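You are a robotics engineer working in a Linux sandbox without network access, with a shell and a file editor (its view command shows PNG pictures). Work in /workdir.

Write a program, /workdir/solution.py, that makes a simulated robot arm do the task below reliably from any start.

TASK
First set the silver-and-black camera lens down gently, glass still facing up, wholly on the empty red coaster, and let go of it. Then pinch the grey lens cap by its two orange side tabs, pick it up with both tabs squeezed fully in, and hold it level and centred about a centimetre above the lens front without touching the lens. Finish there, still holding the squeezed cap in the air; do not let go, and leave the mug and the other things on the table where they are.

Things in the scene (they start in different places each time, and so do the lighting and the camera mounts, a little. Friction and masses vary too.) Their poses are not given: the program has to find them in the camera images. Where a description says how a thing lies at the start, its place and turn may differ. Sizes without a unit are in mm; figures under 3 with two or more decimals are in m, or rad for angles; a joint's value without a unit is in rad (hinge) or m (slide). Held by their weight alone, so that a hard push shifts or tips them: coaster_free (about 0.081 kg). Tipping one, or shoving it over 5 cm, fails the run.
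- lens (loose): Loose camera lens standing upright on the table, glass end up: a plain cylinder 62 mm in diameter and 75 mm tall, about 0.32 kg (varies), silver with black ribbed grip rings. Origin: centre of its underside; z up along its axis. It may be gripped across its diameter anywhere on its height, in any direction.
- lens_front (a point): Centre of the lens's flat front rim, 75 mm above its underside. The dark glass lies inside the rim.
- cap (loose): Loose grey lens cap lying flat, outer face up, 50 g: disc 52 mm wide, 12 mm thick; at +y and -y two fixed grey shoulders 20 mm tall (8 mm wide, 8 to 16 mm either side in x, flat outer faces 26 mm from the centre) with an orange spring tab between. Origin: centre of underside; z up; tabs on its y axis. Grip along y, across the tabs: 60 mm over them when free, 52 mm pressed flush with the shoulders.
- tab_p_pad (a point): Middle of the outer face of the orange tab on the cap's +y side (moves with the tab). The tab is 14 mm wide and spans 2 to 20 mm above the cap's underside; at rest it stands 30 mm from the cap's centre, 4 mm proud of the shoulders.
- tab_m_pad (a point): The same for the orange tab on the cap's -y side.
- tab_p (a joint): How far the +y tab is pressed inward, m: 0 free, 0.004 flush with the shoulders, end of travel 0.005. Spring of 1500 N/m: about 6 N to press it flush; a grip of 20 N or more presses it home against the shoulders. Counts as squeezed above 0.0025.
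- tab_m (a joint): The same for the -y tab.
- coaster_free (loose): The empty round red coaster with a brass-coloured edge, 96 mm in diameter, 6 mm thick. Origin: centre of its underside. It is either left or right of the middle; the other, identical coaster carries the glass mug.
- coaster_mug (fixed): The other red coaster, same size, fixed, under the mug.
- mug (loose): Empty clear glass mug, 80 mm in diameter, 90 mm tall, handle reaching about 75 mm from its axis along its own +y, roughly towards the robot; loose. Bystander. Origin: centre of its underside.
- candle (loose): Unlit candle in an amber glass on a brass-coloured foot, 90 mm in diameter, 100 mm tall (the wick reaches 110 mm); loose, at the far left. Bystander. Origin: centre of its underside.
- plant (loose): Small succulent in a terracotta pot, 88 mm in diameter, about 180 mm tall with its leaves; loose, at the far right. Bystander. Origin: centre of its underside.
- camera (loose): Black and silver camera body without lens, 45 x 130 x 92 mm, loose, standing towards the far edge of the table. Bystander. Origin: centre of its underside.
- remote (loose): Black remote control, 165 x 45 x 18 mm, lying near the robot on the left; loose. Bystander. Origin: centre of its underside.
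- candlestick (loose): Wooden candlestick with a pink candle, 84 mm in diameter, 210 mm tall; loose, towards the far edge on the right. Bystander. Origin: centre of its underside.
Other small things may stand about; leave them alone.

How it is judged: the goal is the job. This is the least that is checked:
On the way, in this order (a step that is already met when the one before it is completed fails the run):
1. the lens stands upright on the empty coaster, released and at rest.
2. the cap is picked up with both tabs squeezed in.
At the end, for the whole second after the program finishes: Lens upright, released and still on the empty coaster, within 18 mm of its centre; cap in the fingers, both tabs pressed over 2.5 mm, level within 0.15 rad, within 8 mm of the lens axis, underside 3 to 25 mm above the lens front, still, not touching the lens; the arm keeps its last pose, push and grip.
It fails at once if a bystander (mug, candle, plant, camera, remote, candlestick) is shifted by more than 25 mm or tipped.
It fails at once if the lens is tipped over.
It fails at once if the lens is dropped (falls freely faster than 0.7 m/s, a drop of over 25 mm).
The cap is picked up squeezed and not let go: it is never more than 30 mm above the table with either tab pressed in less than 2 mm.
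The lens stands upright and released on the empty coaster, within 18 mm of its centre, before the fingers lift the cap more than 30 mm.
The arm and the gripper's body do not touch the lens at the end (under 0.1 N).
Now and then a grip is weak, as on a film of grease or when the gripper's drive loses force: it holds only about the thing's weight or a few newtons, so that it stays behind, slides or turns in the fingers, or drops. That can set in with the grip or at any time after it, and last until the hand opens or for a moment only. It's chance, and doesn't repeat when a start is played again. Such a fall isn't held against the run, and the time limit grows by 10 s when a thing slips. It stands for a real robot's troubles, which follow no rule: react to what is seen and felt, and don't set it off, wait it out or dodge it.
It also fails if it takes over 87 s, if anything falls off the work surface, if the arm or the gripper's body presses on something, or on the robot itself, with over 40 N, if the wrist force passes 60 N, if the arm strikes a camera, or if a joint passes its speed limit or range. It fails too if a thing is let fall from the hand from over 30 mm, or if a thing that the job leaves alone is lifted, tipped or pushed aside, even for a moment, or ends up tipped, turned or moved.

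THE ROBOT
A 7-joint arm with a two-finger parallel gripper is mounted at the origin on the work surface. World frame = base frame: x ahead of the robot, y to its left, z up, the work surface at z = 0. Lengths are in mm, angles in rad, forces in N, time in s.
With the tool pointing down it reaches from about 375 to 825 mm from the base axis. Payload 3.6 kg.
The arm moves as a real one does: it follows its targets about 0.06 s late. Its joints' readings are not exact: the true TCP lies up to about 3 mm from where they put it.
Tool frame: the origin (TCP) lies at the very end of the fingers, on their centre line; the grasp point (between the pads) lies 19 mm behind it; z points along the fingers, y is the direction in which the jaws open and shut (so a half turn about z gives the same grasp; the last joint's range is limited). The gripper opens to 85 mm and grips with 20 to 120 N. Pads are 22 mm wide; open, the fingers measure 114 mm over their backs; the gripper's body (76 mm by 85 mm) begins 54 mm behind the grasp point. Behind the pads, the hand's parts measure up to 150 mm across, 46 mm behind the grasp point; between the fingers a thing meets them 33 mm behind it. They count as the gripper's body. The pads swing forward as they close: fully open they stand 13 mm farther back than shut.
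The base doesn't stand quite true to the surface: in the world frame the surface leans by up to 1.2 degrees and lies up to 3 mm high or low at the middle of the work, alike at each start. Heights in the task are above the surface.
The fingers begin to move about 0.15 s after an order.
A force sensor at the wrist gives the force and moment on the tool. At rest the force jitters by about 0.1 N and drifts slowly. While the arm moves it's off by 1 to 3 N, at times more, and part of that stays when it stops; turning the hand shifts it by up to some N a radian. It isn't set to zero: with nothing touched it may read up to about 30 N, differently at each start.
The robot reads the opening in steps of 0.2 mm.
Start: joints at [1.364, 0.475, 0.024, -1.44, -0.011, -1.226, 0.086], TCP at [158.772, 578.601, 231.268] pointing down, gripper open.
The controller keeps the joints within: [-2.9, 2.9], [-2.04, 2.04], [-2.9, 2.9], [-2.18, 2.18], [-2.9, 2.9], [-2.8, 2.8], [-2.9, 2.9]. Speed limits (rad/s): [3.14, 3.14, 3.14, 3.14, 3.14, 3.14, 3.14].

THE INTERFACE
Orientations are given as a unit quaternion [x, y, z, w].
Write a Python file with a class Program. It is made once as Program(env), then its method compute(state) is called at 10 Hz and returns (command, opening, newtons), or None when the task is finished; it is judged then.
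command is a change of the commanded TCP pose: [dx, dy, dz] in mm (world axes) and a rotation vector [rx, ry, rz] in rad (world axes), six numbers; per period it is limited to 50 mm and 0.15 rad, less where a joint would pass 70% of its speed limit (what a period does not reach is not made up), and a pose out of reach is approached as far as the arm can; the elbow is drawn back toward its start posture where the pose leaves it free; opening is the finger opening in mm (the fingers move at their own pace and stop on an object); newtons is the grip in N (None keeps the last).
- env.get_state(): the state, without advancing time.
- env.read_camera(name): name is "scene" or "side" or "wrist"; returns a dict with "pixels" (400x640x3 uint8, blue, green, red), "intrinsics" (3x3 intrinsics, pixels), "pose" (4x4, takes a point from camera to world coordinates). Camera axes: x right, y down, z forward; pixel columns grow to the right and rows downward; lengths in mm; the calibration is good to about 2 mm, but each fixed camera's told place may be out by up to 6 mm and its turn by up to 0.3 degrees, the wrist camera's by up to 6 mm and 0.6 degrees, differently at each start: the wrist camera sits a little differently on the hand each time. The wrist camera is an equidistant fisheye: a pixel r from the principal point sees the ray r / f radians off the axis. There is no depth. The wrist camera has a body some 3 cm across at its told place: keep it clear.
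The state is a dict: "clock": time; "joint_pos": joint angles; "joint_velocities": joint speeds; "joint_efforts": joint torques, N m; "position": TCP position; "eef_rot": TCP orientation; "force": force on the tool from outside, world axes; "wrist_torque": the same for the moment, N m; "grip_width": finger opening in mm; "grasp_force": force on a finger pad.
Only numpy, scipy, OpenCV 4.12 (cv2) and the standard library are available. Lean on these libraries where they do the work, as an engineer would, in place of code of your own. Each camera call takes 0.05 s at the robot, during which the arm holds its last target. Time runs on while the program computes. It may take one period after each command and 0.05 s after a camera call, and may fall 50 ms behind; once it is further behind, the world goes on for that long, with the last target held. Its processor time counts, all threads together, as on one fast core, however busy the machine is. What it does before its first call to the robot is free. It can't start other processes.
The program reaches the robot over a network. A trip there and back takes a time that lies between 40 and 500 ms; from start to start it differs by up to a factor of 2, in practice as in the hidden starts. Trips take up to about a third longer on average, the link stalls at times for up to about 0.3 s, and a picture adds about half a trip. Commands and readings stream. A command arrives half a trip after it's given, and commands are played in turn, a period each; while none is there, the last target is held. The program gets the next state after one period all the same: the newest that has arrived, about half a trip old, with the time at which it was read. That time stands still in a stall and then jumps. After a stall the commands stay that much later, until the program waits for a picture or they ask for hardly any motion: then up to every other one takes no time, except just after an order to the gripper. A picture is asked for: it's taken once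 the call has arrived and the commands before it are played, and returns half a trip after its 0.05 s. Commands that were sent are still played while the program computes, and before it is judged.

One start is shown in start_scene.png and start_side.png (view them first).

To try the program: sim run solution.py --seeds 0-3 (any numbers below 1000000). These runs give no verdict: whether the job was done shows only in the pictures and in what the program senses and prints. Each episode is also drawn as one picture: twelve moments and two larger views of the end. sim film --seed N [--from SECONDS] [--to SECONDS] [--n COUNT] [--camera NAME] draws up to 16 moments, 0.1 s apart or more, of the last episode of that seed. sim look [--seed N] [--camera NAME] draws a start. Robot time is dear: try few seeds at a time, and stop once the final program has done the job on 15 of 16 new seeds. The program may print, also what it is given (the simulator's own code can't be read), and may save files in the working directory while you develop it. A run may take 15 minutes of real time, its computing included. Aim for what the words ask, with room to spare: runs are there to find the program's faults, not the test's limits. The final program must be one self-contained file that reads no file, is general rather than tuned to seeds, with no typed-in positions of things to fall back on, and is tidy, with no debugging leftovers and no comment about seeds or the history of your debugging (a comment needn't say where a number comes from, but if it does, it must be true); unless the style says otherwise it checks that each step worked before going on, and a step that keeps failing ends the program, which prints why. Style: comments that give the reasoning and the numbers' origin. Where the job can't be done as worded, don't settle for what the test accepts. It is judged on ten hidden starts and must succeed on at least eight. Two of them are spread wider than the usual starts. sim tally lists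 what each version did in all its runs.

View /workdir/start_scene.png

View /workdir/start_side.png

```bash
cd /workdir; ls -la; sim --help; sim run --help; sim look --help; sim film --help; nproc; python3 -c "import cv2,scipy,numpy;print(cv2.__version__,scipy.__version__,numpy.__version__)"
```

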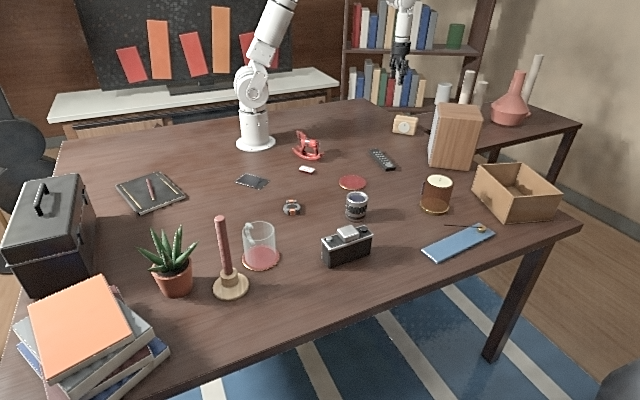

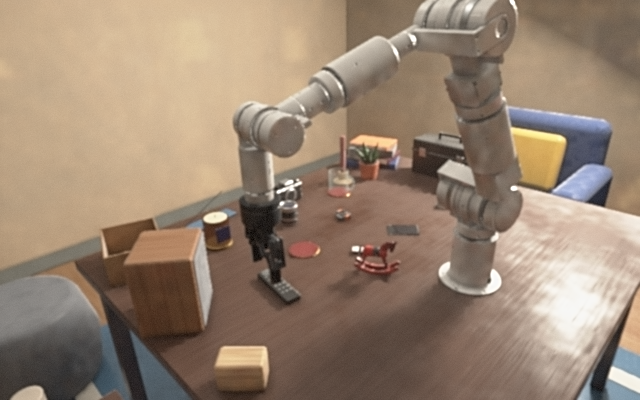

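```text
total 740
drwxr-xr-x  3 agent agent   4096 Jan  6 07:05 .
drwxr-xr-x 23 root  root    4096 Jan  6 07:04 ..
drwxr-xr-x  2 agent agent   4096 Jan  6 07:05 pics
-rw-r--r--  1 agent agent 398733 Jan  1  1970 start_scene.png
-rw-r--r--  1 agent agent 343510 Jan  1  1970 start_side.png
usage: sim [-h] {run,look,film,tally} ...

positional arguments:
  {run,look,film,tally}

options:
  -h, --help            show this help message and exit
usage: sim run [-h] [--seeds SEEDS] [--film] program

positional arguments:
  program

options:
  -h, --help     show this help message and exit
  --seeds SEEDS
  --film
usage: sim look [-h] [--seed SEED] [--camera CAMERA]

options:
  -h, --help       show this help message and exit
  --seed SEED
  --camera CAMERA
usage: sim film [-h] [--seed SEED] [--from START] [--to STOP] [--n N]
                [--camera CAMERA]

options:
  -h, --help       show this help message and exit
  --seed SEED
  --from START
  --to STOP
  --n N
  --camera CAMERA
4
4.12.0 1.16.1 2.3.5
```

```bash
cd /workdir; for s in 0 1 2 3 4 5; do sim look --seed $s --camera scene; done; sim look --seed 0 --camera wrist; sim look --seed 1; ls pics; sim tally
```

```text
picture: /workdir/pics/look_1.png
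picture: /workdir/pics/look_2.png
picture: /workdir/pics/look_3.png
picture: /workdir/pics/look_4.png
picture: /workdir/pics/look_5.png
picture: /workdir/pics/look_6.png
picture: /workdir/pics/look_7.png
picture: /workdir/pics/look_8.png
look_1.png
look_2.png
look_3.png
look_4.png
look_5.png
look_6.png
look_7.png
look_8.png
no runs yet
```

```bash
cd /workdir; python3 -c "
import cv2,numpy as np
I=[cv2.imread(f'pics/look_{i}.png') for i in range(1,9)]
print([i.shape for i in I])
cv2.imwrite('m.png',np.vstack([np.hstack(I[k:k+2]) for k in (0,2,4)]))"
```

View /workdir/m.png

View /workdir/pics/look_7.png

```text
[(400, 640, 3), (400, 640, 3), (400, 640, 3), (400, 640, 3), (400, 640, 3), (400, 640, 3), (400, 640, 3), (400, 640, 3)]
```

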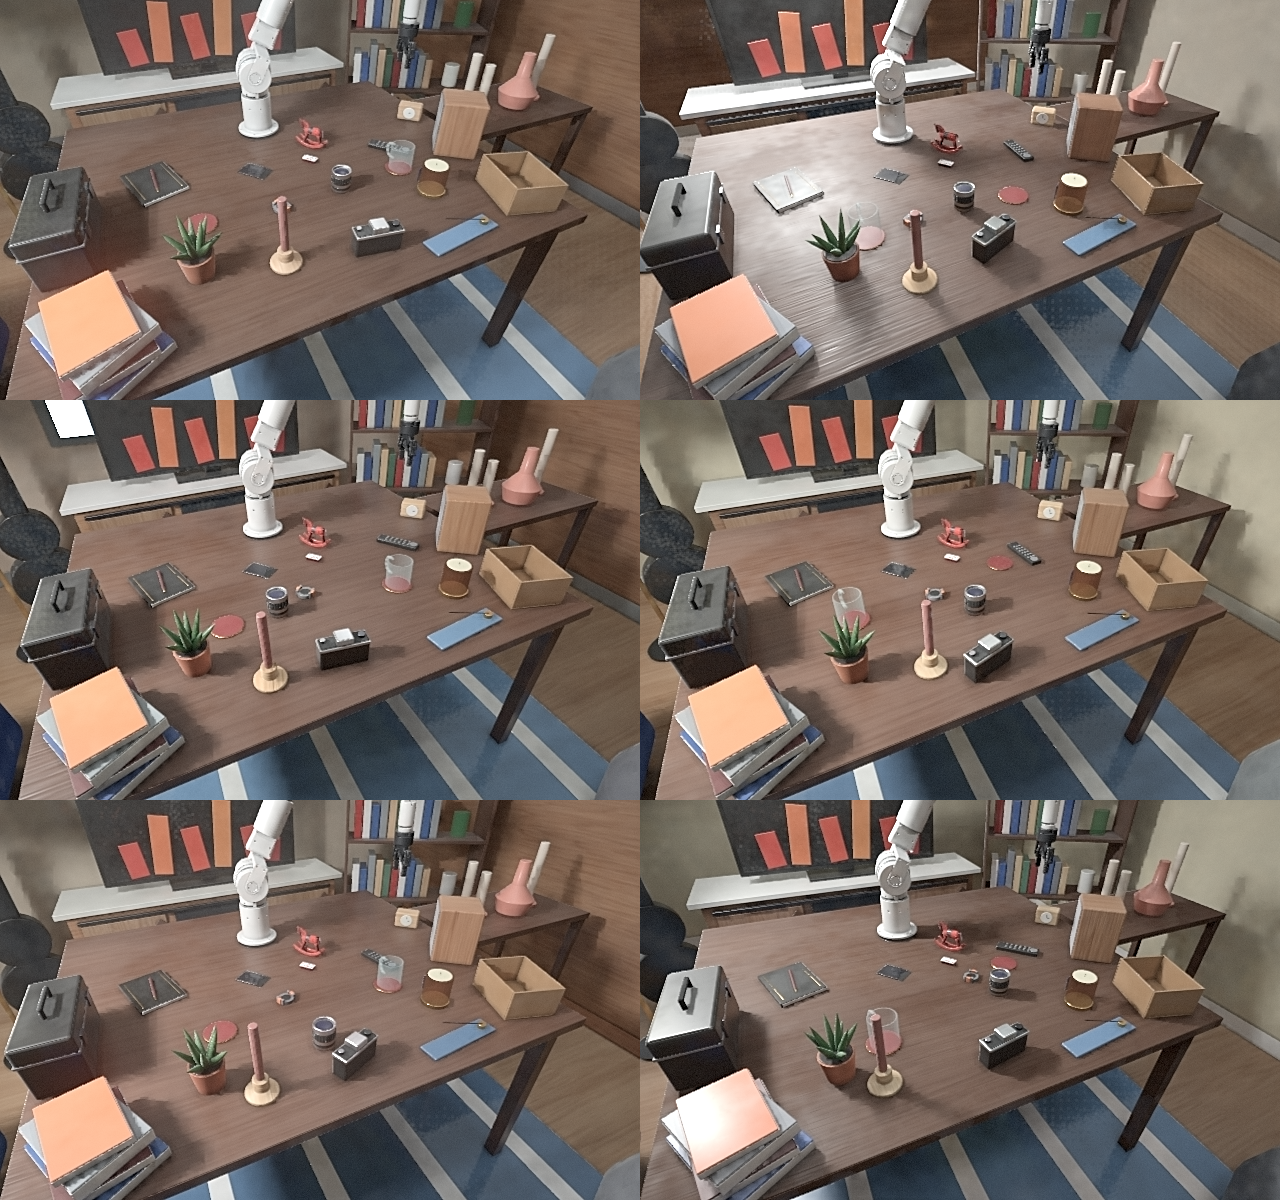

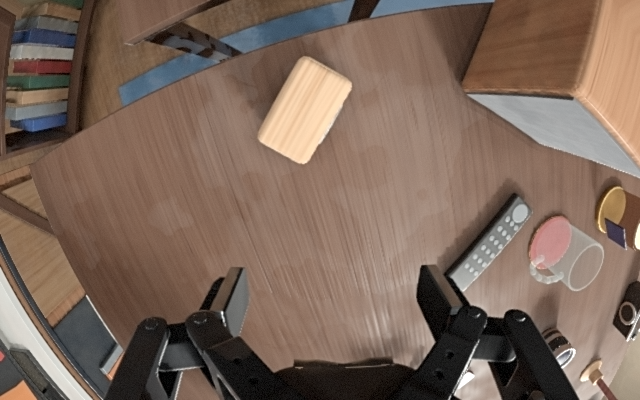

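```bash
cd /workdir; mkdir -p dev data; cat > dev/probe.py <<'E'
import numpy as np, pickle, time, os
from scipy.spatial.transform import Rotation as R
np.set_printoptions(precision=3,suppress=True,linewidth=150)
class Program:
    def __init__(s,env):
        s.env=env; s.st=env.get_state(); s.p=np.array(s.st['position'],float); s.r=R.from_quat(s.st['eef_rot'])
        print(s.st, s.r.as_matrix()); s.g=s.run(); s.rec=[]; s.w=85; s.log=[]
    def compute(s,st):
        s.st=st; s.log.append((st,s.p.copy()))
        return next(s.g,None)
    def move(s,p,r,T):
        p0,r0=s.p.copy(),s.r; rv=(r*r0.inv()).as_rotvec(); n=int(T*10)
        for i in range(1,n+1):
            u=i/n; u=u*u*(3-2*u)
            q=p0+(np.array(p)-p0)*u; rr=R.from_rotvec(rv*u)*r0
            c=np.r_[q-s.p,(rr*s.r.inv()).as_rotvec()]; s.p,s.r=q,rr
            yield c,s.w,40
    def wait(s,n):
        for i in range(n): yield np.zeros(6),s.w,40
    def snap(s,name='wrist'):
        t=s.st['clock']; c=s.env.read_camera(name); st=s.env.get_state()
        T=np.eye(4);T[:3,:3]=R.from_quat(st['eef_rot']).as_matrix();T[:3,3]=st['position']
        print(name,t,st['clock'],st['position'],s.p,st['joint_pos'],st['force']); 
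        if len(s.rec)<4: print(c['intrinsics'],'\n',np.linalg.inv(T)@c['pose'] if name=='wrist' else c['pose'], c.keys())
        s.rec.append((name,c,st))
    def run(s):
        s.snap('scene'); s.snap('side'); s.snap()
        r0=s.r
        down=lambda a: R.from_euler('z',a)*R.from_matrix([[-1,0,0],[0,1,0],[0,0,-1]])
        a0=np.arctan2(*(-r0.as_matrix()[[1,0],0])); print('a0',a0)
        yield from s.move([300,450,310],down(a0-.4),1.2)
        a=a0-1.364-0.0
        a=round(a/(np.pi/2))*np.pi/2
        yield from s.move([450,150,300],down(a),1.6); yield from s.wait(4); s.snap()
        yield from s.move([450,0,300],down(a),1.0); yield from s.wait(4); s.snap()
        yield from s.move([450,-150,300],down(a),1.0); yield from s.wait(4); s.snap()
        yield from s.move([480,0,180],down(a),1.2); yield from s.wait(4); s.snap(); s.snap('scene'); s.snap('side')
        for w in (70,52,30,0):
            s.w=w; yield from s.wait(10); s.snap()
        pickle.dump((s.rec,s.log),open(f'/workdir/data/probe_{int(time.time()*1000)}.pkl','wb'))
E
sim run dev/probe.py --seeds 0-0; ls data pics
```

```text
seed 0: ran (16.88 s)
  peaks (forces smoothed over 0.04 s; joint_speed as a share of its limit): {'wrist_N': 1.93, 'joint_speed': 0.17}
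  printed:
    {'clock': 0.0, 'joint_pos': array([ 1.36 ,  0.476,  0.027, -1.444, -0.008, -1.224,  0.084]), 'joint_velocities': array([ 0.002, -0.001,  0.001, -0.   ,  0.001,  0.002,  0.   ]), 'joint_efforts': array([  0.509, -48.902,  -2.247,  13.627,  -1.211,   0.016,   0.012]), 'position': array([158.342, 577.807, 229.616]), 'eef_rot': array([ 0.795,  0.606, -0.002, -0.001]), 'force': array([ 2.729,  5.201, -8.709]), 'wrist_torque': array([ 0.129, -0.168, -0.063]), 'grasp_force': 0.0, 'grip_width': 85.44} [[ 0.265  0.964 -0.005]
     [ 0.964 -0.265 -0.001]
     [-0.002 -0.004 -1.   ]]
    scene 0.0 0.2083 [158.323 577.814 229.643] [158.342 577.807 229.616] [ 1.36   0.476  0.027 -1.444 -0.008 -1.224  0.084] [ 2.521  5.312 -8.606]
    [[360.882   0.    316.807]
     [  0.    360.882 192.33 ]
     [  0.      0.      1.   ]] 
     [[   0.418    0.552   -0.722 1360.716]
     [   0.908   -0.238    0.344 -364.958]
     [   0.018   -0.8     -0.6    715.625]
     [   0.       0.       0.       1.   ]] dict_keys(['pixels', 'intrinsics', 'pose'])
    side 0.0 0.55 [158.296 577.824 229.648] [158.342 577.807 229.616] [ 1.36   0.475  0.027 -1.444 -0.008 -1.224  0.084] [ 2.432  4.984 -8.871]
    [[435.194   0.    322.939]
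     [  0.    435.194 196.18 ]
     [  0.      0.      1.   ]] 
     [[  -0.69    -0.282    0.666 -441.688]
     [  -0.723    0.271   -0.635  978.742]
     [  -0.001   -0.92    -0.391  670.081]
     [   0.       0.       0.       1.   ]] dict_keys(['pixels', 'intrinsics', 'pose'])
    wrist 0.0 0.8333 [158.302 577.822 229.65 ] [158.342 577.807 229.616] [ 1.36   0.475  0.027 -1.444 -0.008 -1.224  0.084] [ 2.497  5.103 -8.645]
    [[309.707   0.    319.891]
     [  0.    309.707 200.964]
     [  0.      0.      1.   ]] 
     [[   0.001   -0.948   -0.318   80.982]
     [   1.       0.001    0.      -4.241]
     [   0.      -0.318    0.948 -143.528]
     [   0.       0.       0.       1.   ]] dict_keys(['pixels', 'intrinsics', 'pose'])
    a0 -1.8393236583585422
    wrist 4.0333 4.3667 [451.448 151.514 301.588] [450. 150. 300.] [ 0.667  0.251 -0.304 -1.607  0.072 -1.294  0.352] [ 4.291  3.342 -9.034]
    [[309.707   0.    319.891]
     [  0.    309.707 200.964]
     [  0.      0.      1.   ]] 
     [[   0.      -0.948   -0.318   81.23 ]
     [   1.       0.       0.      -4.424]
     [  -0.      -0.318    0.948 -143.002]
     [   0.       0.       0.       1.   ]] dict_keys(['pixels', 'intrinsics', 'pose'])
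    wrist 5.7667 6.0667 [450.432   0.913 301.674] [450.   0. 300.] [ 0.352  0.193 -0.289 -1.675  0.053 -1.28   0.052] [ 4.506  3.287 -8.564]
    wrist 7.4667 7.7833 [ 452.298 -146.926  300.904] [ 450. -150.  300.] [ 0.     0.241 -0.266 -1.618  0.061 -1.29  -0.282] [ 4.963  3.418 -9.051]
    wrist 9.3833 9.7083 [480.424   0.988 181.564] [480.   0. 180.] [ 0.197  0.327 -0.123 -1.821  0.042 -0.995  0.058] [ 4.458  3.175 -8.797]
    scene 9.3833 9.9917 [480.419   0.77  181.557] [480.   0. 180.] [ 0.197  0.327 -0.123 -1.822  0.042 -0.995  0.058] [ 4.401  3.164 -8.558]
    side 9.3833 10.2917 [480.416   0.755 181.555] [480.   0. 180.] [ 0.197  0.327 -0.123 -1.822  0.042 -0.995  0.058] [ 4.433  2.885 -8.62 ]
    wrist 11.275 11.6083 [480.389   0.786 181.579] [480.   0. 180.] [ 0.186  0.324 -0.109 -1.824  0.036 -0.994  0.063] [ 4.199  3.087 -8.754]
    wrist 12.6083 12.8667 [480.458   0.792 181.651] [480.   0. 180.] [ 0.179  0.322 -0.1   -1.826  0.032 -0.994  0.066] [ 4.37   3.102 -8.722]
    wrist 13.875 14.15 [480.402   0.791 181.65 ] [480.   0. 180.] [ 0.173  0.32  -0.093 -1.827  0.029 -0.994  0.069] [ 4.23   3.346 -8.662]
    wrist 15.175 15.4917 [480.438   0.791 181.654] [480.   0. 180.] [ 0.17   0.319 -0.088 -1.828  0.028 -0.994  0.071] [ 4.335  3.172 -8.894]
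seed 0 drawn, picture: /workdir/pics/film_1_0.png
1 run
data:
probe_1799219181948.pkl

pics:
film_1_0.png
look_1.png
look_2.png
look_3.png
look_4.png
look_5.png
look_6.png
look_7.png
look_8.png
```

```bash
cd /workdir; python3 -c "
import cv2,numpy as np,pickle,glob
rec,log=pickle.load(open(glob.glob('data/probe*')[0],'rb'))
I=[r[1]['pixels'] for r in rec]
cv2.imwrite('m.png',np.vstack([np.hstack([I[a],I[b]]) for a,b in ((3,4),(5,6),(10,12))]))
for st,p in log[:50]: print(round(st['clock'],2),np.round(st['position'],1),np.round(p,1),np.round(st['force'],1))
print([ (round(st['clock'],2),st['grip_width']) for st,p in log[-40:]])
"
```

View /workdir/m.png

View /workdir/pics/film_1_0.png

```text
0.0 [158.3 577.8 229.6] [158.3 577.8 229.6] [ 2.7  5.2 -8.7]
0.93 [158.3 577.8 229.6] [161.1 575.3 231.2] [ 2.5  5.2 -8.9]
1.02 [158.3 577.8 229.6] [168.8 568.3 235.6] [ 2.5  5.1 -9. ]
1.12 [159.4 577.2 231.3] [180.5 557.8 242.2] [ 1.8  6.1 -9.1]
1.23 [164.7 571.9 236.7] [195.1 544.7 250.5] [ 2.4  6.  -8.9]
1.34 [176.2 561.5 243.2] [211.6 529.7 259.9] [ 1.9  5.8 -9.7]
1.43 [189.9 550.6 249.3] [229.2 513.9 269.8] [ 3.   4.4 -9.5]
1.53 [206.6 536.  258.4] [246.7 498.1 279.8] [ 1.9  6.3 -9.4]
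1.62 [221.6 522.8 266.7] [263.3 483.1 289.2] [ 2.3  6.5 -8. ]
1.73 [242.4 504.6 277.4] [277.9 470.  297.4] [ 3.9  6.3 -9.2]
1.83 [258.  488.9 285.6] [289.5 459.5 304. ] [ 4.1  4.8 -8.8]
1.93 [266.8 477.8 292.4] [297.2 452.5 308.4] [ 4.2  5.4 -8.9]
2.03 [281.  465.9 301.3] [300. 450. 310.] [ 4.4  5.7 -8.4]
2.13 [295.2 455.  307.3] [301.7 446.6 309.9] [ 3.3  4.9 -7.9]
2.23 [302.1 448.6 310.8] [306.4 437.1 309.6] [ 4.1  4.5 -8.4]
2.32 [301.  449.5 311.6] [313.8 422.3 309.1] [ 3.   5.7 -8.2]
2.44 [301.5 446.3 312.6] [323.4 403.1 308.4] [ 1.7  7.2 -9.4]
2.53 [308.1 433.9 311.8] [334.8 380.4 307.7] [ 1.   4.9 -8.4]
2.64 [318.6 414.  310.9] [347.5 355.1 306.8] [ 3.5  5.  -9.1]
2.73 [329.  393.9 310.2] [361.  328.  305.9] [  4.7   6.1 -10.6]
2.84 [342.5 367.2 309.3] [375. 300. 305.] [ 3.7  4.5 -8.4]
2.92 [352.5 347.4 308.6] [389.  272.  304.1] [ 5.5  4.7 -9.1]
3.03 [368.7 315.2 307.6] [402.5 244.9 303.2] [ 4.8  3.3 -6.5]
3.14 [383.9 284.6 306.6] [415.2 219.6 302.3] [ 4.3  4.6 -8.4]
3.24 [398.  256.4 305.7] [426.6 196.9 301.6] [ 5.1  3.4 -8.2]
3.34 [412.  228.3 305.1] [436.2 177.7 300.9] [ 4.8  2.5 -9.6]
3.44 [423.6 203.6 305.5] [443.6 162.9 300.4] [ 4.   3.6 -7.6]
3.54 [432.7 182.  304.5] [448.3 153.4 300.1] [  5.2   3.  -10.6]
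3.64 [439.8 164.6 303.1] [450. 150. 300.] [  3.5   3.  -10.4]
3.72 [444.5 155.2 302.8] [450. 150. 300.] [ 4.1  2.3 -8.7]
3.84 [449.3 147.8 302.4] [450. 150. 300.] [ 4.8  2.8 -8.5]
3.93 [450.  148.6 301.9] [450. 150. 300.] [ 4.   3.4 -9.2]
4.03 [450.4 150.1 301.5] [450. 150. 300.] [ 4.   3.5 -8.4]
4.47 [451.  151.3 301.6] [450.  145.8 300. ] [ 4.3  3.4 -9.2]
4.57 [450.8 151.1 301.7] [450.  134.4 300. ] [ 4.7  3.4 -8.8]
4.66 [450.1 150.  301.6] [450.  117.6 300. ] [ 4.6  3.1 -8.8]
4.77 [449.6 141.8 301.6] [450.   97.2 300. ] [ 3.6  1.8 -8.6]
4.85 [449.8 128.9 301.6] [450.  75. 300.] [ 4.7  2.8 -9.3]
4.96 [450.1 107.8 301.7] [450.   52.8 300. ] [ 4.8  3.3 -8.2]
5.06 [450.3  85.9 301.7] [450.   32.4 300. ] [ 4.4  2.4 -9.6]
5.17 [450.4  61.6 301.8] [450.   15.6 300. ] [  3.5   1.2 -10.4]
5.27 [450.6  39.8 301.8] [450.    4.2 300. ] [ 5.3  1.7 -8.8]
5.36 [450.7  20.6 301.8] [450.   0. 300.] [ 4.4  3.5 -8.3]
5.47 [450.4   6.1 301.8] [450.   0. 300.] [ 4.   2.7 -8.6]
5.57 [450.3  -0.5 301.8] [450.   0. 300.] [ 4.1  2.5 -8.4]
5.66 [450.3  -0.6 301.7] [450.   0. 300.] [ 4.7  3.4 -8.7]
5.77 [4.504e+02 3.000e-01 3.017e+02] [450.   0. 300.] [ 4.7  3.1 -8.9]
6.17 [450.4   0.9 301.7] [450.   -4.2 300. ] [ 4.2  3.3 -8.6]
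6.28 [450.4   0.9 301.7] [450.  -15.6 300. ] [ 4.5  3.4 -8.7]
6.37 [450.4   0.7 301.6] [450.  -32.4 300. ] [ 4.3  3.1 -8.8]
[(10.39, 84.96000000000001), (10.49, 84.96000000000001), (10.58, 84.96000000000001), (10.67, 77.28), (10.79, 70.08), (10.89, 70.08), (10.99, 70.08), (11.08, 70.08), (11.19, 70.08), (11.28, 70.08), (11.7, 70.08), (11.8, 70.08), (11.89, 70.08), (11.98, 60.720000000000006), (12.11, 52.08), (12.21, 52.08), (12.31, 52.08), (12.4, 52.08), (12.51, 52.08), (12.61, 52.08), (12.97, 52.08), (13.08, 52.08), (13.18, 52.08), (13.28, 40.08), (13.38, 30.24), (13.47, 30.000000000000004), (13.59, 30.000000000000004), (13.69, 30.000000000000004), (13.78, 30.000000000000004), (13.88, 30.000000000000004), (14.29, 30.000000000000004), (14.38, 30.000000000000004), (14.48, 30.000000000000004), (14.59, 18.000000000000004), (14.69, 2.8800000000000003), (14.79, 0.0), (14.88, 0.0), (14.98, 0.0), (15.09, 0.0), (15.18, 0.0)]
```

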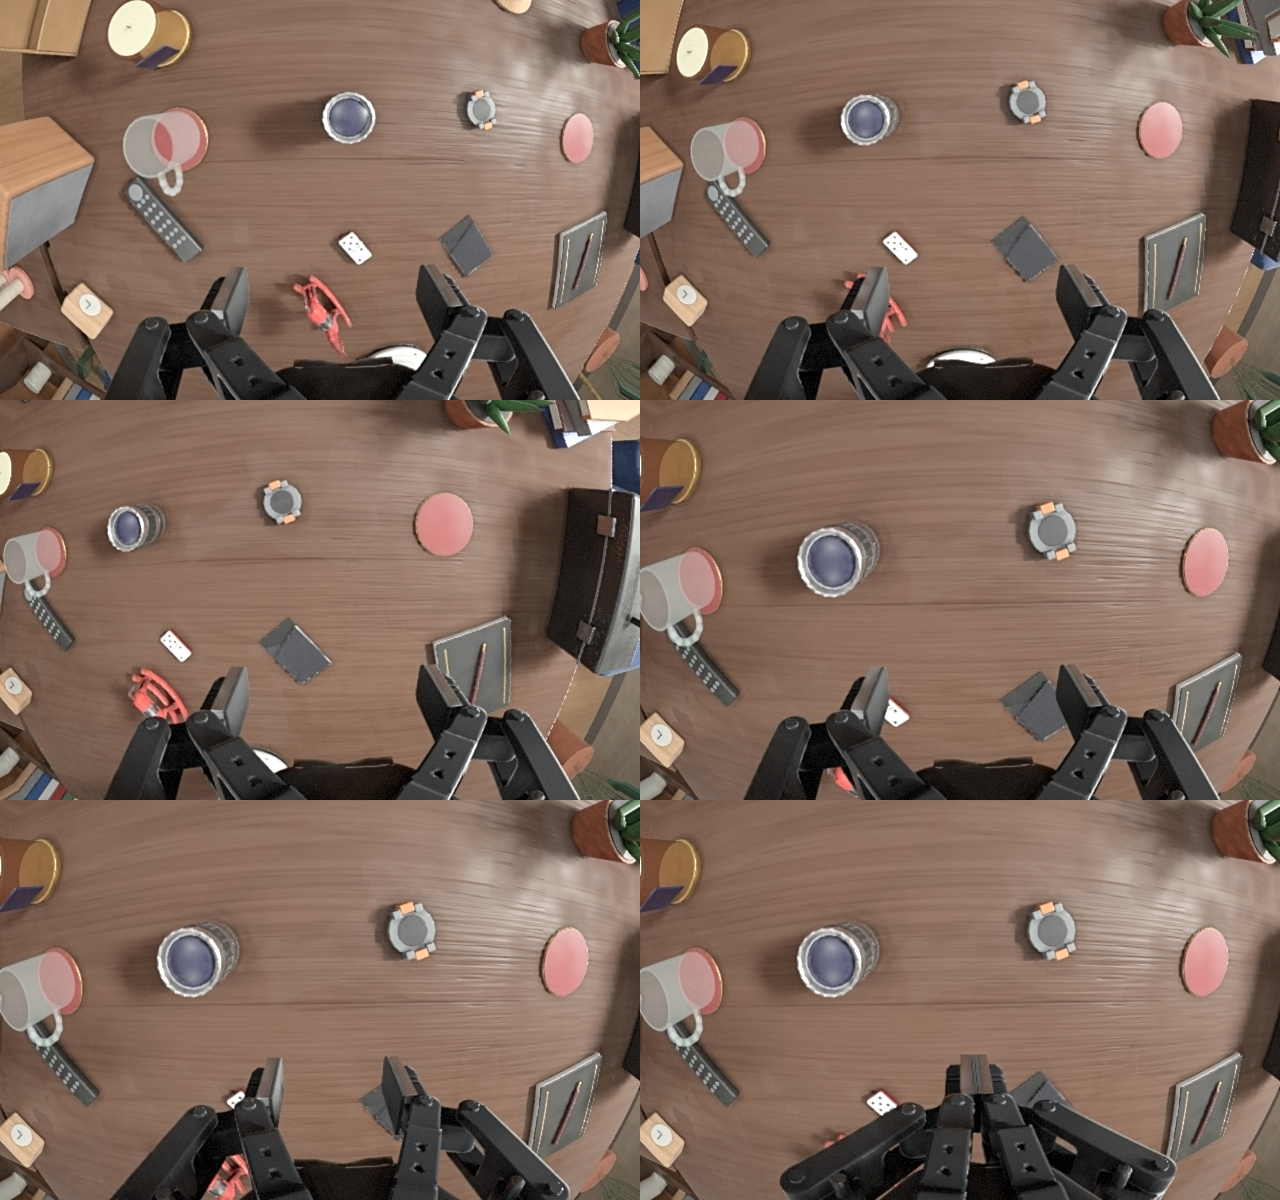

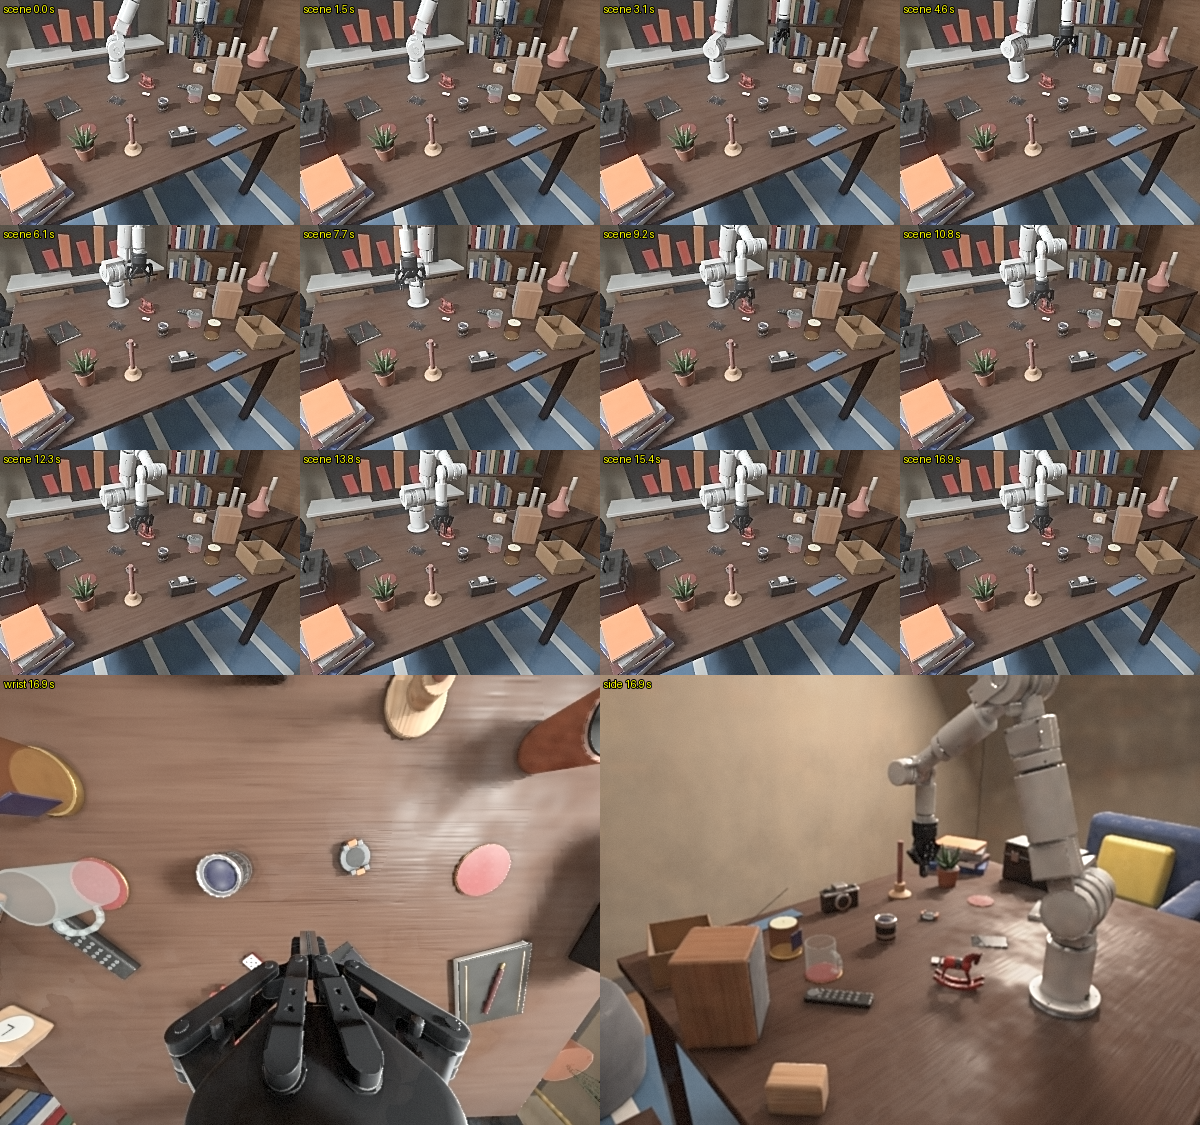

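```bash
cd /workdir; for s in $(seq 6 29); do sim look --seed $s --camera scene >/dev/null; done; cat > dev/layout.py <<'E'
import cv2,numpy as np,pickle,glob
rec,log=pickle.load(open(glob.glob('data/probe*')[0],'rb'))
c=rec[0][1];K=c['intrinsics'];T=np.linalg.inv(c['pose'])
H=K@T[:3][:,[0,1,3]]
S=2.5
A=np.array([[0,-S,1000],[-S,0,500],[0,0,1.]])
sift=cv2.SIFT_create();k0,d0=sift.detectAndCompute(c['pixels'],None)
out=[]
for i in range(9,33):
    im=cv2.imread(f'pics/look_{i}.png');k,d=sift.detectAndCompute(im,None)
    m=[a for a,b in cv2.BFMatcher().knnMatch(d0,d,k=2) if a.distance<.75*b.distance]
    G,_=cv2.findHomography(np.float32([k0[a.queryIdx].pt for a in m]),np.float32([k[a.trainIdx].pt for a in m]),cv2.RANSAC,3)
    w=cv2.warpPerspective(im,G@H@A,(400,300),flags=cv2.WARP_INVERSE_MAP|cv2.INTER_CUBIC)
    for x in range(300,1000,100): cv2.line(w,(0,int((1000-x)/S)),(8,int((1000-x)/S)),(0,255,255))
    for y in range(-400,500,100): cv2.line(w,(int((500-y)/S),0),(int((500-y)/S),8),(0,255,255))
    cv2.putText(w,str(i-3),(10,25),0,.6,(0,255,255));out.append(w)
cv2.imwrite('m.png',np.vstack([np.hstack(out[k:k+4]) for k in range(0,24,4)]))
E
python3 dev/layout.py
```

View /workdir/m.png

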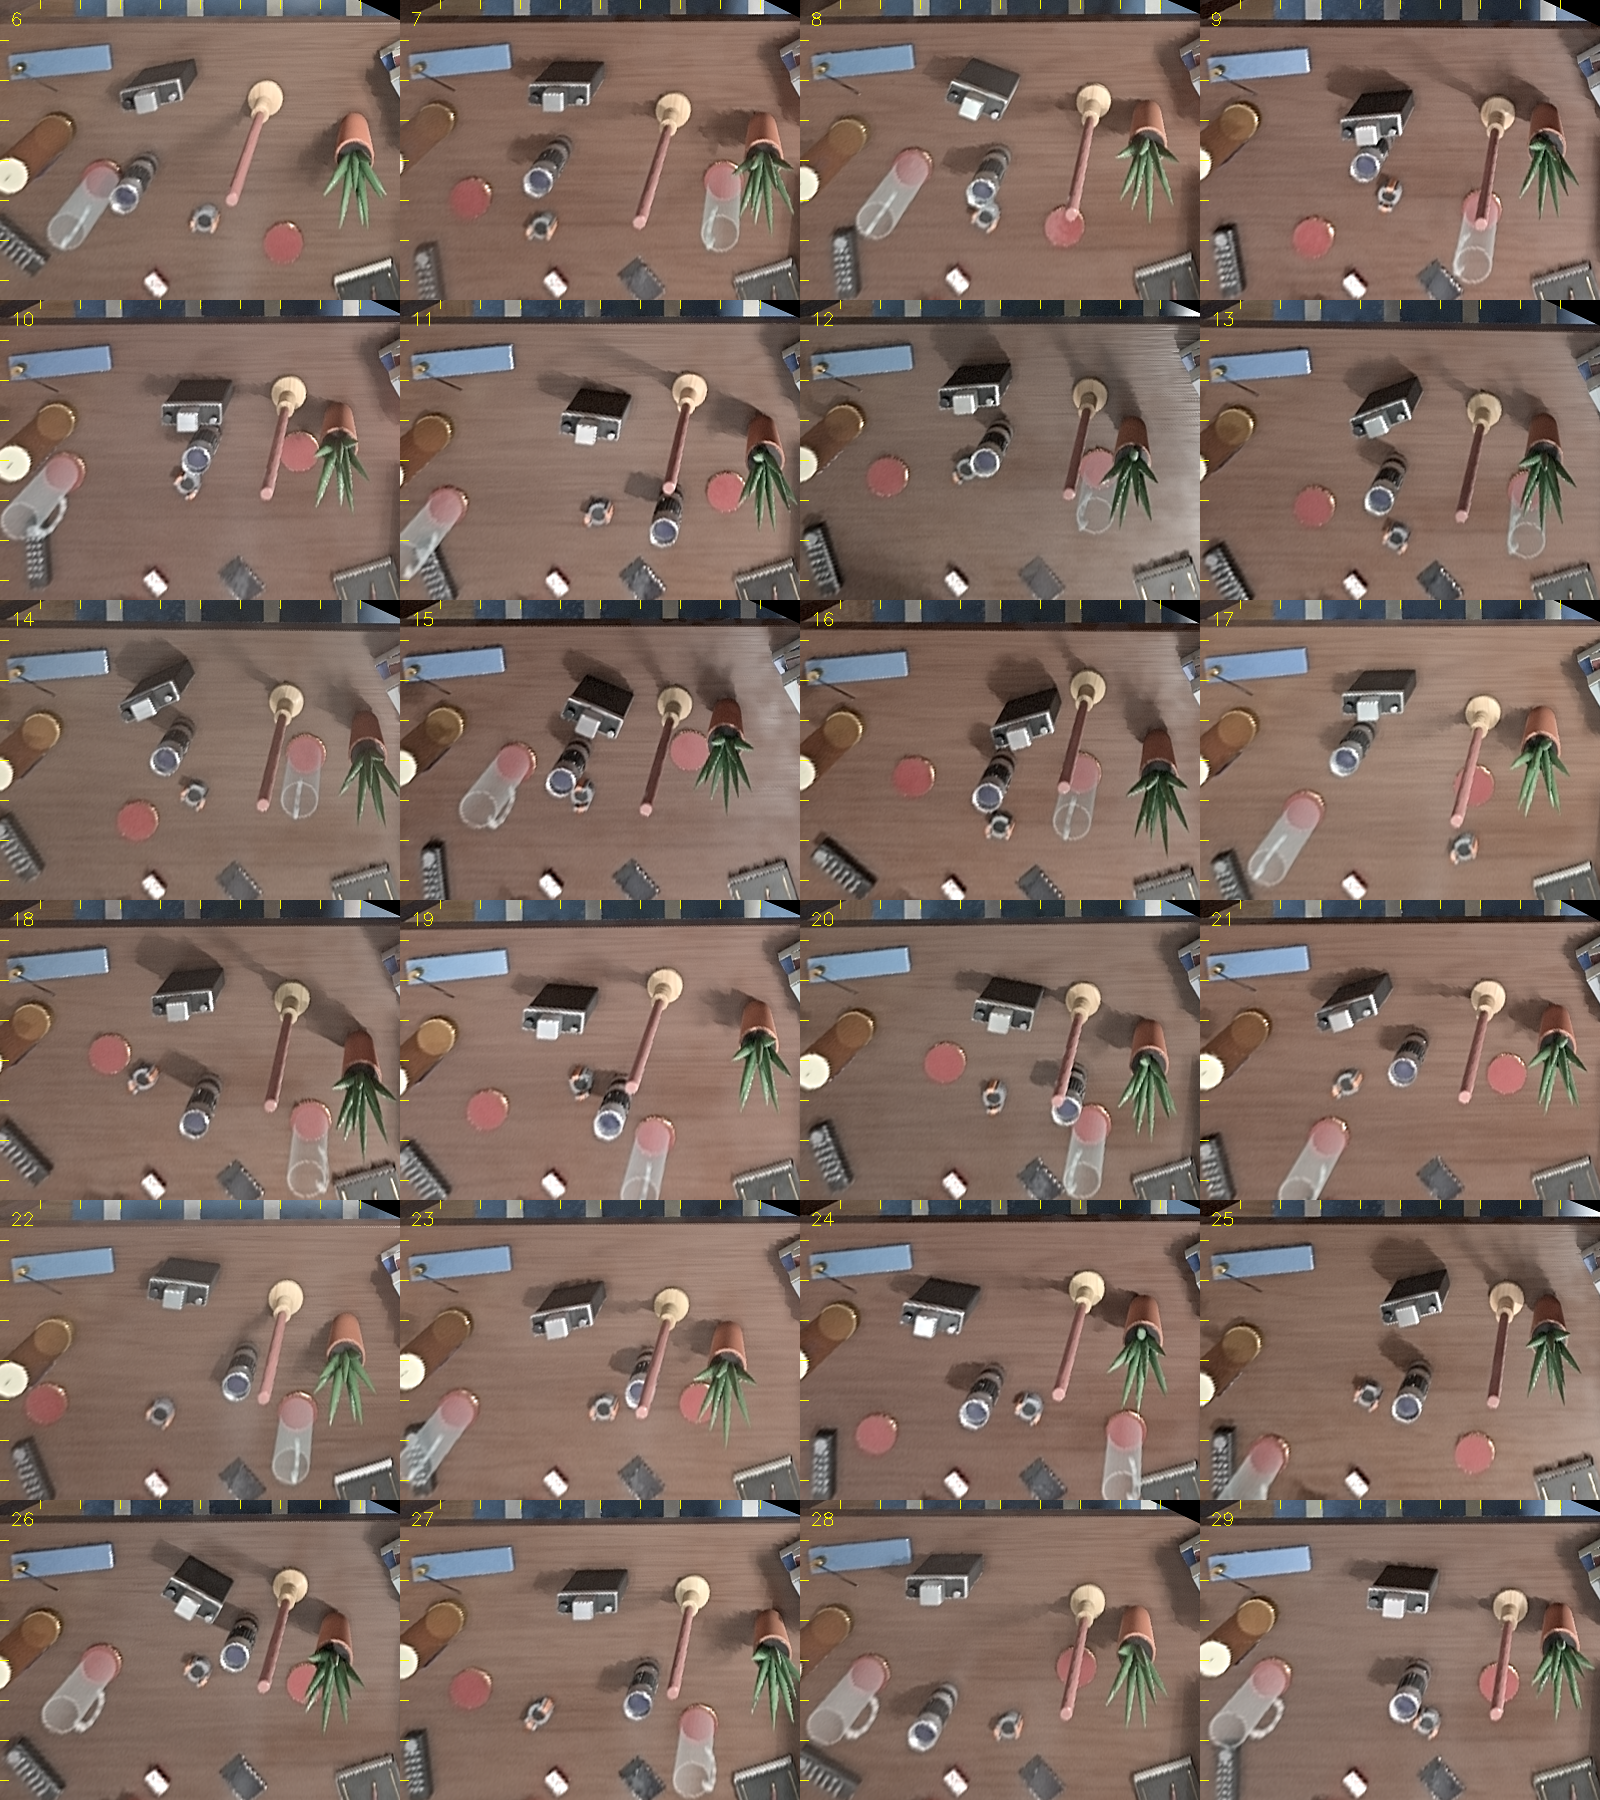

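```bash
cd /workdir; python3 - <<'E'
s=open('dev/probe.py').read()
a=s.index("    def run(s):")
s=s[:a].replace("print(s.st, s.r.as_matrix()); ","").replace("        print(name","        0 and print(name").replace("if len(s.rec)<4: print(c['intrinsics'],'\\n',","if len(s.rec)<1: print(c['intrinsics'].ravel(),'\\n',")+'''    def run(s):
        down=lambda a: R.from_euler('z',a)*R.from_matrix([[1,0,0],[0,-1,0],[0,0,-1]])
        yield from s.move([300,450,320],down(.9),1.0)
        yield from s.move([540,200,300],down(0),1.3); yield from s.wait(3); s.snap()
        yield from s.move([540,0,300],down(0),.8); yield from s.wait(3); s.snap()
        yield from s.move([540,-200,300],down(0),.8); yield from s.wait(3); s.snap()
        pickle.dump((s.rec,s.log),open(f'/workdir/data/surv_{int(time.time()*1000)}.pkl','wb'))
'''
open('dev/survey.py','w').write(s)
E
for s in 1 10 12 18 22 5; do sim run dev/survey.py --seeds $s-$s; f=$(ls -t data/surv_1?????*.pkl|head -1); mv $f data/s$s.pkl; done
python3 -c "
import cv2,numpy as np,pickle,glob
cv2.imwrite('m.png',np.vstack([np.hstack([r[1]['pixels'] for r in pickle.load(open(f'data/s{s}.pkl','rb'))[0]]) for s in (1,10,12,18,22,5)]))"
```

View /workdir/m.png

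```text
seed 1: ran (7.6 s)
  peaks (forces smoothed over 0.04 s; joint_speed as a share of its limit): {'wrist_N': 3.7, 'joint_speed': 0.22}
  printed:
    [309.707   0.    319.891   0.    309.707 200.964   0.      0.      1.   ] 
     [[  -0.001   -0.948   -0.317   80.9  ]
     [   1.      -0.      -0.001   -3.66 ]
     [   0.001   -0.317    0.948 -143.817]
     [   0.       0.       0.       1.   ]] dict_keys(['pixels', 'intrinsics', 'pose'])
seed 1 drawn, picture: /workdir/pics/film_2_1.png
1 run
seed 10: ran (7.56 s)
  peaks (forces smoothed over 0.04 s; joint_speed as a share of its limit): {'wrist_N': 7.44, 'joint_speed': 0.23}
  printed:
    [309.707   0.    319.891   0.    309.707 200.964   0.      0.      1.   ] 
     [[  -0.001   -0.948   -0.317   80.672]
     [   1.      -0.      -0.001   -3.68 ]
     [   0.001   -0.317    0.948 -143.909]
     [   0.       0.       0.       1.   ]] dict_keys(['pixels', 'intrinsics', 'pose'])
seed 10 drawn, picture: /workdir/pics/film_3_10.png
1 run
seed 12: ran (7.11 s)
  peaks (forces smoothed over 0.04 s; joint_speed as a share of its limit): {'wrist_N': 2.24, 'joint_speed': 0.22}
  printed:
    [309.707   0.    319.891   0.    309.707 200.964   0.      0.      1.   ] 
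     [[  -0.001   -0.948   -0.317   80.834]
     [   1.      -0.      -0.001   -3.691]
     [   0.001   -0.317    0.948 -143.734]
     [   0.       0.       0.       1.   ]] dict_keys(['pixels', 'intrinsics', 'pose'])
seed 12 drawn, picture: /workdir/pics/film_4_12.png
1 run
seed 18: ran (7.17 s)
  peaks (forces smoothed over 0.04 s; joint_speed as a share of its limit): {'wrist_N': 2.67, 'joint_speed': 0.22}
  printed:
    [309.707   0.    319.891   0.    309.707 200.964   0.      0.      1.   ] 
     [[   0.001   -0.948   -0.317   80.448]
     [   1.       0.001   -0.001   -4.367]
     [   0.001   -0.317    0.948 -143.874]
     [   0.       0.       0.       1.   ]] dict_keys(['pixels', 'intrinsics', 'pose'])
seed 18 drawn, picture: /workdir/pics/film_5_18.png
1 run
seed 22: ran (7.11 s)
  peaks (forces smoothed over 0.04 s; joint_speed as a share of its limit): {'wrist_N': 6.41, 'joint_speed': 0.22}
  printed:
    [309.707   0.    319.891   0.    309.707 200.964   0.      0.      1.   ] 
     [[  -0.001   -0.948   -0.317   80.703]
     [   1.      -0.      -0.001   -3.562]
     [   0.001   -0.317    0.948 -143.915]
     [   0.       0.       0.       1.   ]] dict_keys(['pixels', 'intrinsics', 'pose'])
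seed 22 drawn, picture: /workdir/pics/film_6_22.png
1 run
seed 5: ran (7.3 s)
  peaks (forces smoothed over 0.04 s; joint_speed as a share of its limit): {'wrist_N': 3.09, 'joint_speed': 0.22}
  printed:
    [309.707   0.    319.891   0.    309.707 200.964   0.      0.      1.   ] 
     [[  -0.      -0.948   -0.317   80.669]
     [   1.      -0.      -0.001   -3.673]
     [   0.001   -0.317    0.948 -143.893]
     [   0.       0.       0.       1.   ]] dict_keys(['pixels', 'intrinsics', 'pose'])
seed 5 drawn, picture: /workdir/pics/film_7_5.png
1 run
```

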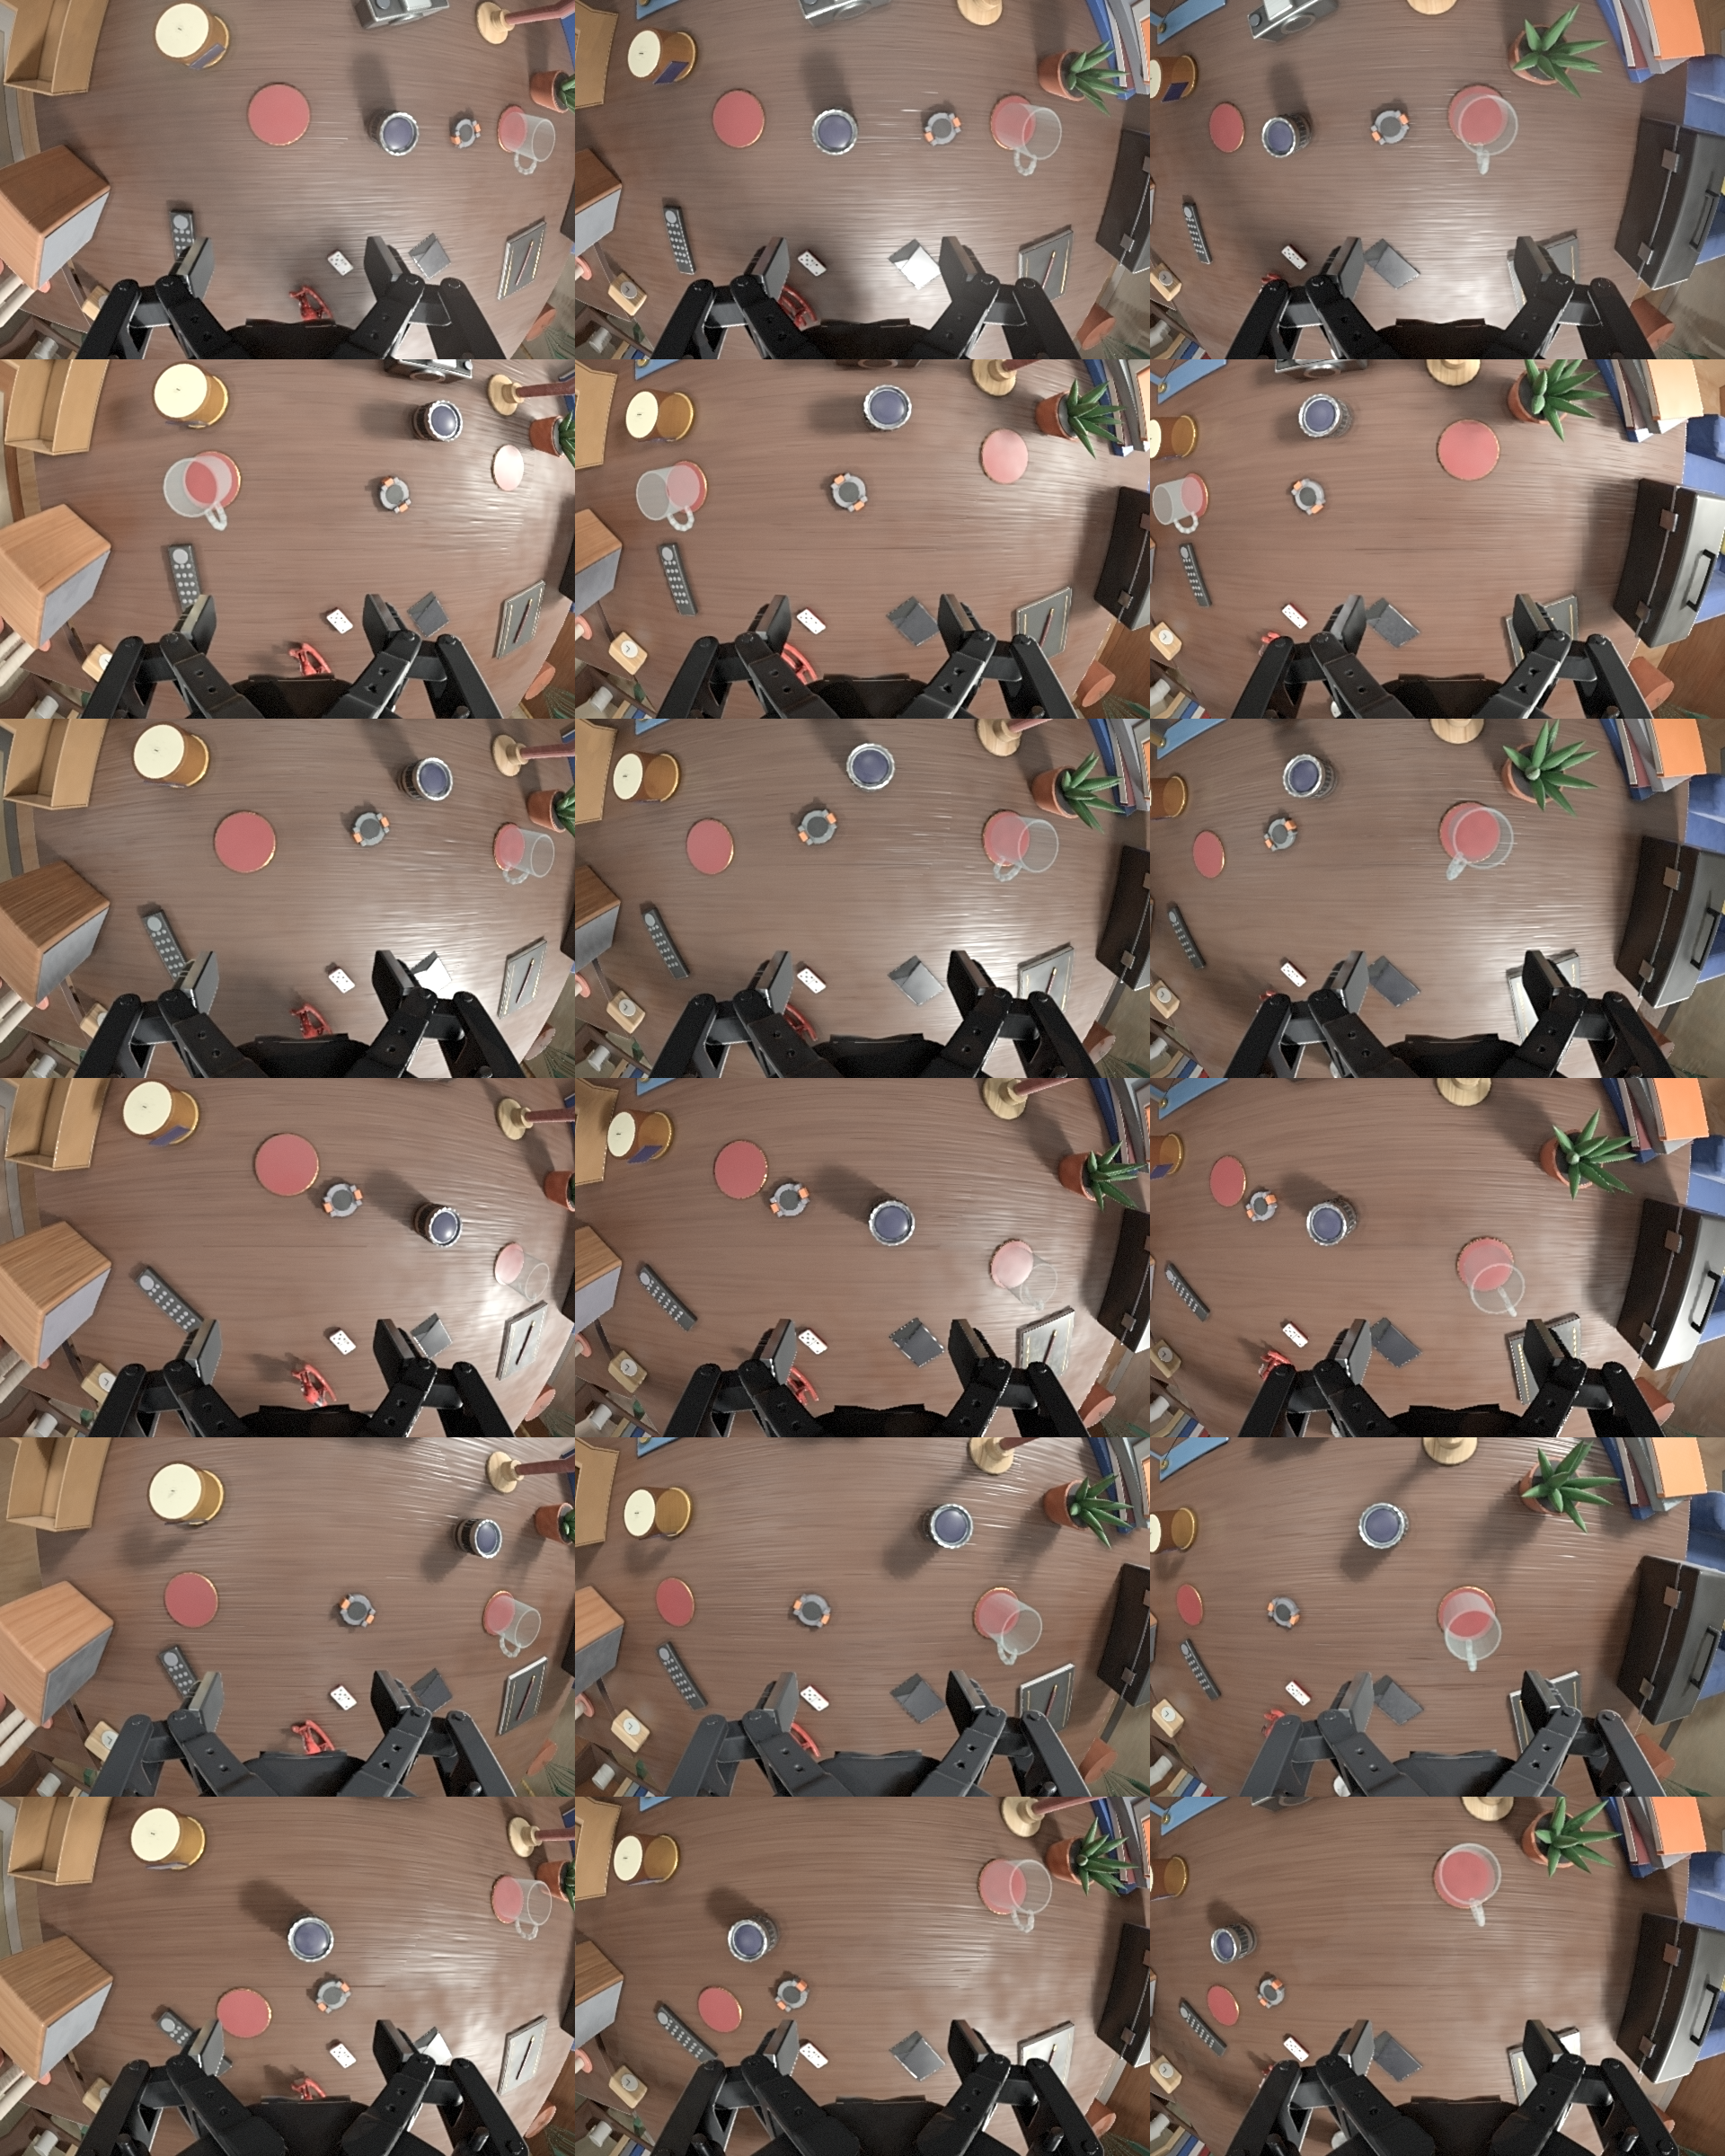

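```bash
cd /workdir; cat > dev/zoom.py <<'E'
import numpy as np, pickle, time
exec(open('/workdir/dev/probe.py').read().split("    def run(s):")[0].replace("print(s.st, s.r.as_matrix()); ","").replace("if len(s.rec)<4","if 0")+'''    def run(s):
        down=lambda a: R.from_euler('z',a)*R.from_matrix([[1,0,0],[0,-1,0],[0,0,-1]])
        yield from s.move([300,450,320],down(.9),1.0)
        yield from s.move([490,105,130],down(0),1.8); yield from s.wait(3); s.snap()
        yield from s.move([565,105,100],down(0),.8); yield from s.wait(3); s.snap()
        yield from s.move([500,-95,110],down(0),1.0); yield from s.wait(3); s.snap()
        yield from s.move([580,-95,50],down(0),1.0); yield from s.wait(3); s.snap()
        s.w=70
        yield from s.move([490,0,20],down(0),1.0); yield from s.wait(5)
        f0=s.st['force'].copy()
        for i in range(120):
            d=np.array([0,0,-.3,0,0,0]); s.p+=d[:3]
            yield d,s.w,40
            f=s.st['force']-f0
            if s.p[2]<2: print(round(s.st['clock'],2),round(s.p[2],2),round(s.st['position'][2],2),f,s.st['grip_width'],s.st['grasp_force'])
            if f[2]>4: break
        for i in range(8):
            yield np.zeros(6),s.w,40
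            print(round(s.st['clock'],2),round(s.p[2],2),round(s.st['position'][2],2),s.st['force']-f0,s.st['grip_width'],s.st['grasp_force'])
        pickle.dump((s.rec,s.log),open(f'/workdir/data/zoom.pkl','wb'))
''')
E
cat > dev/geo.py <<'E'
import numpy as np,cv2,pickle,glob
def ray(c,u,v):
    K=c['intrinsics'];x=(u-K[0,2])/K[0,0];y=(v-K[1,2])/K[1,1];t=np.hypot(x,y)
    return c['pose'][:3,:3]@np.array([x/t*np.sin(t),y/t*np.sin(t),np.cos(t)])
def hit(c,u,v,z):
    d=ray(c,u,v);o=c['pose'][:3,3];return o+d*(z-o[2])/d[2]
if __name__=='__main__':
    rec,_=pickle.load(open(glob.glob('data/probe*')[0],'rb'))
    c=rec[6][1];print(hit(c,191,163,75),hit(c,412,131,12),hit(c,565,162,6))
E
python3 dev/geo.py
```

```text
[512.56724171 117.15996362  75.        ] [533.46221467 -90.81035497  12.        ] [ 509.83360352 -322.24694002    6.        ]
```

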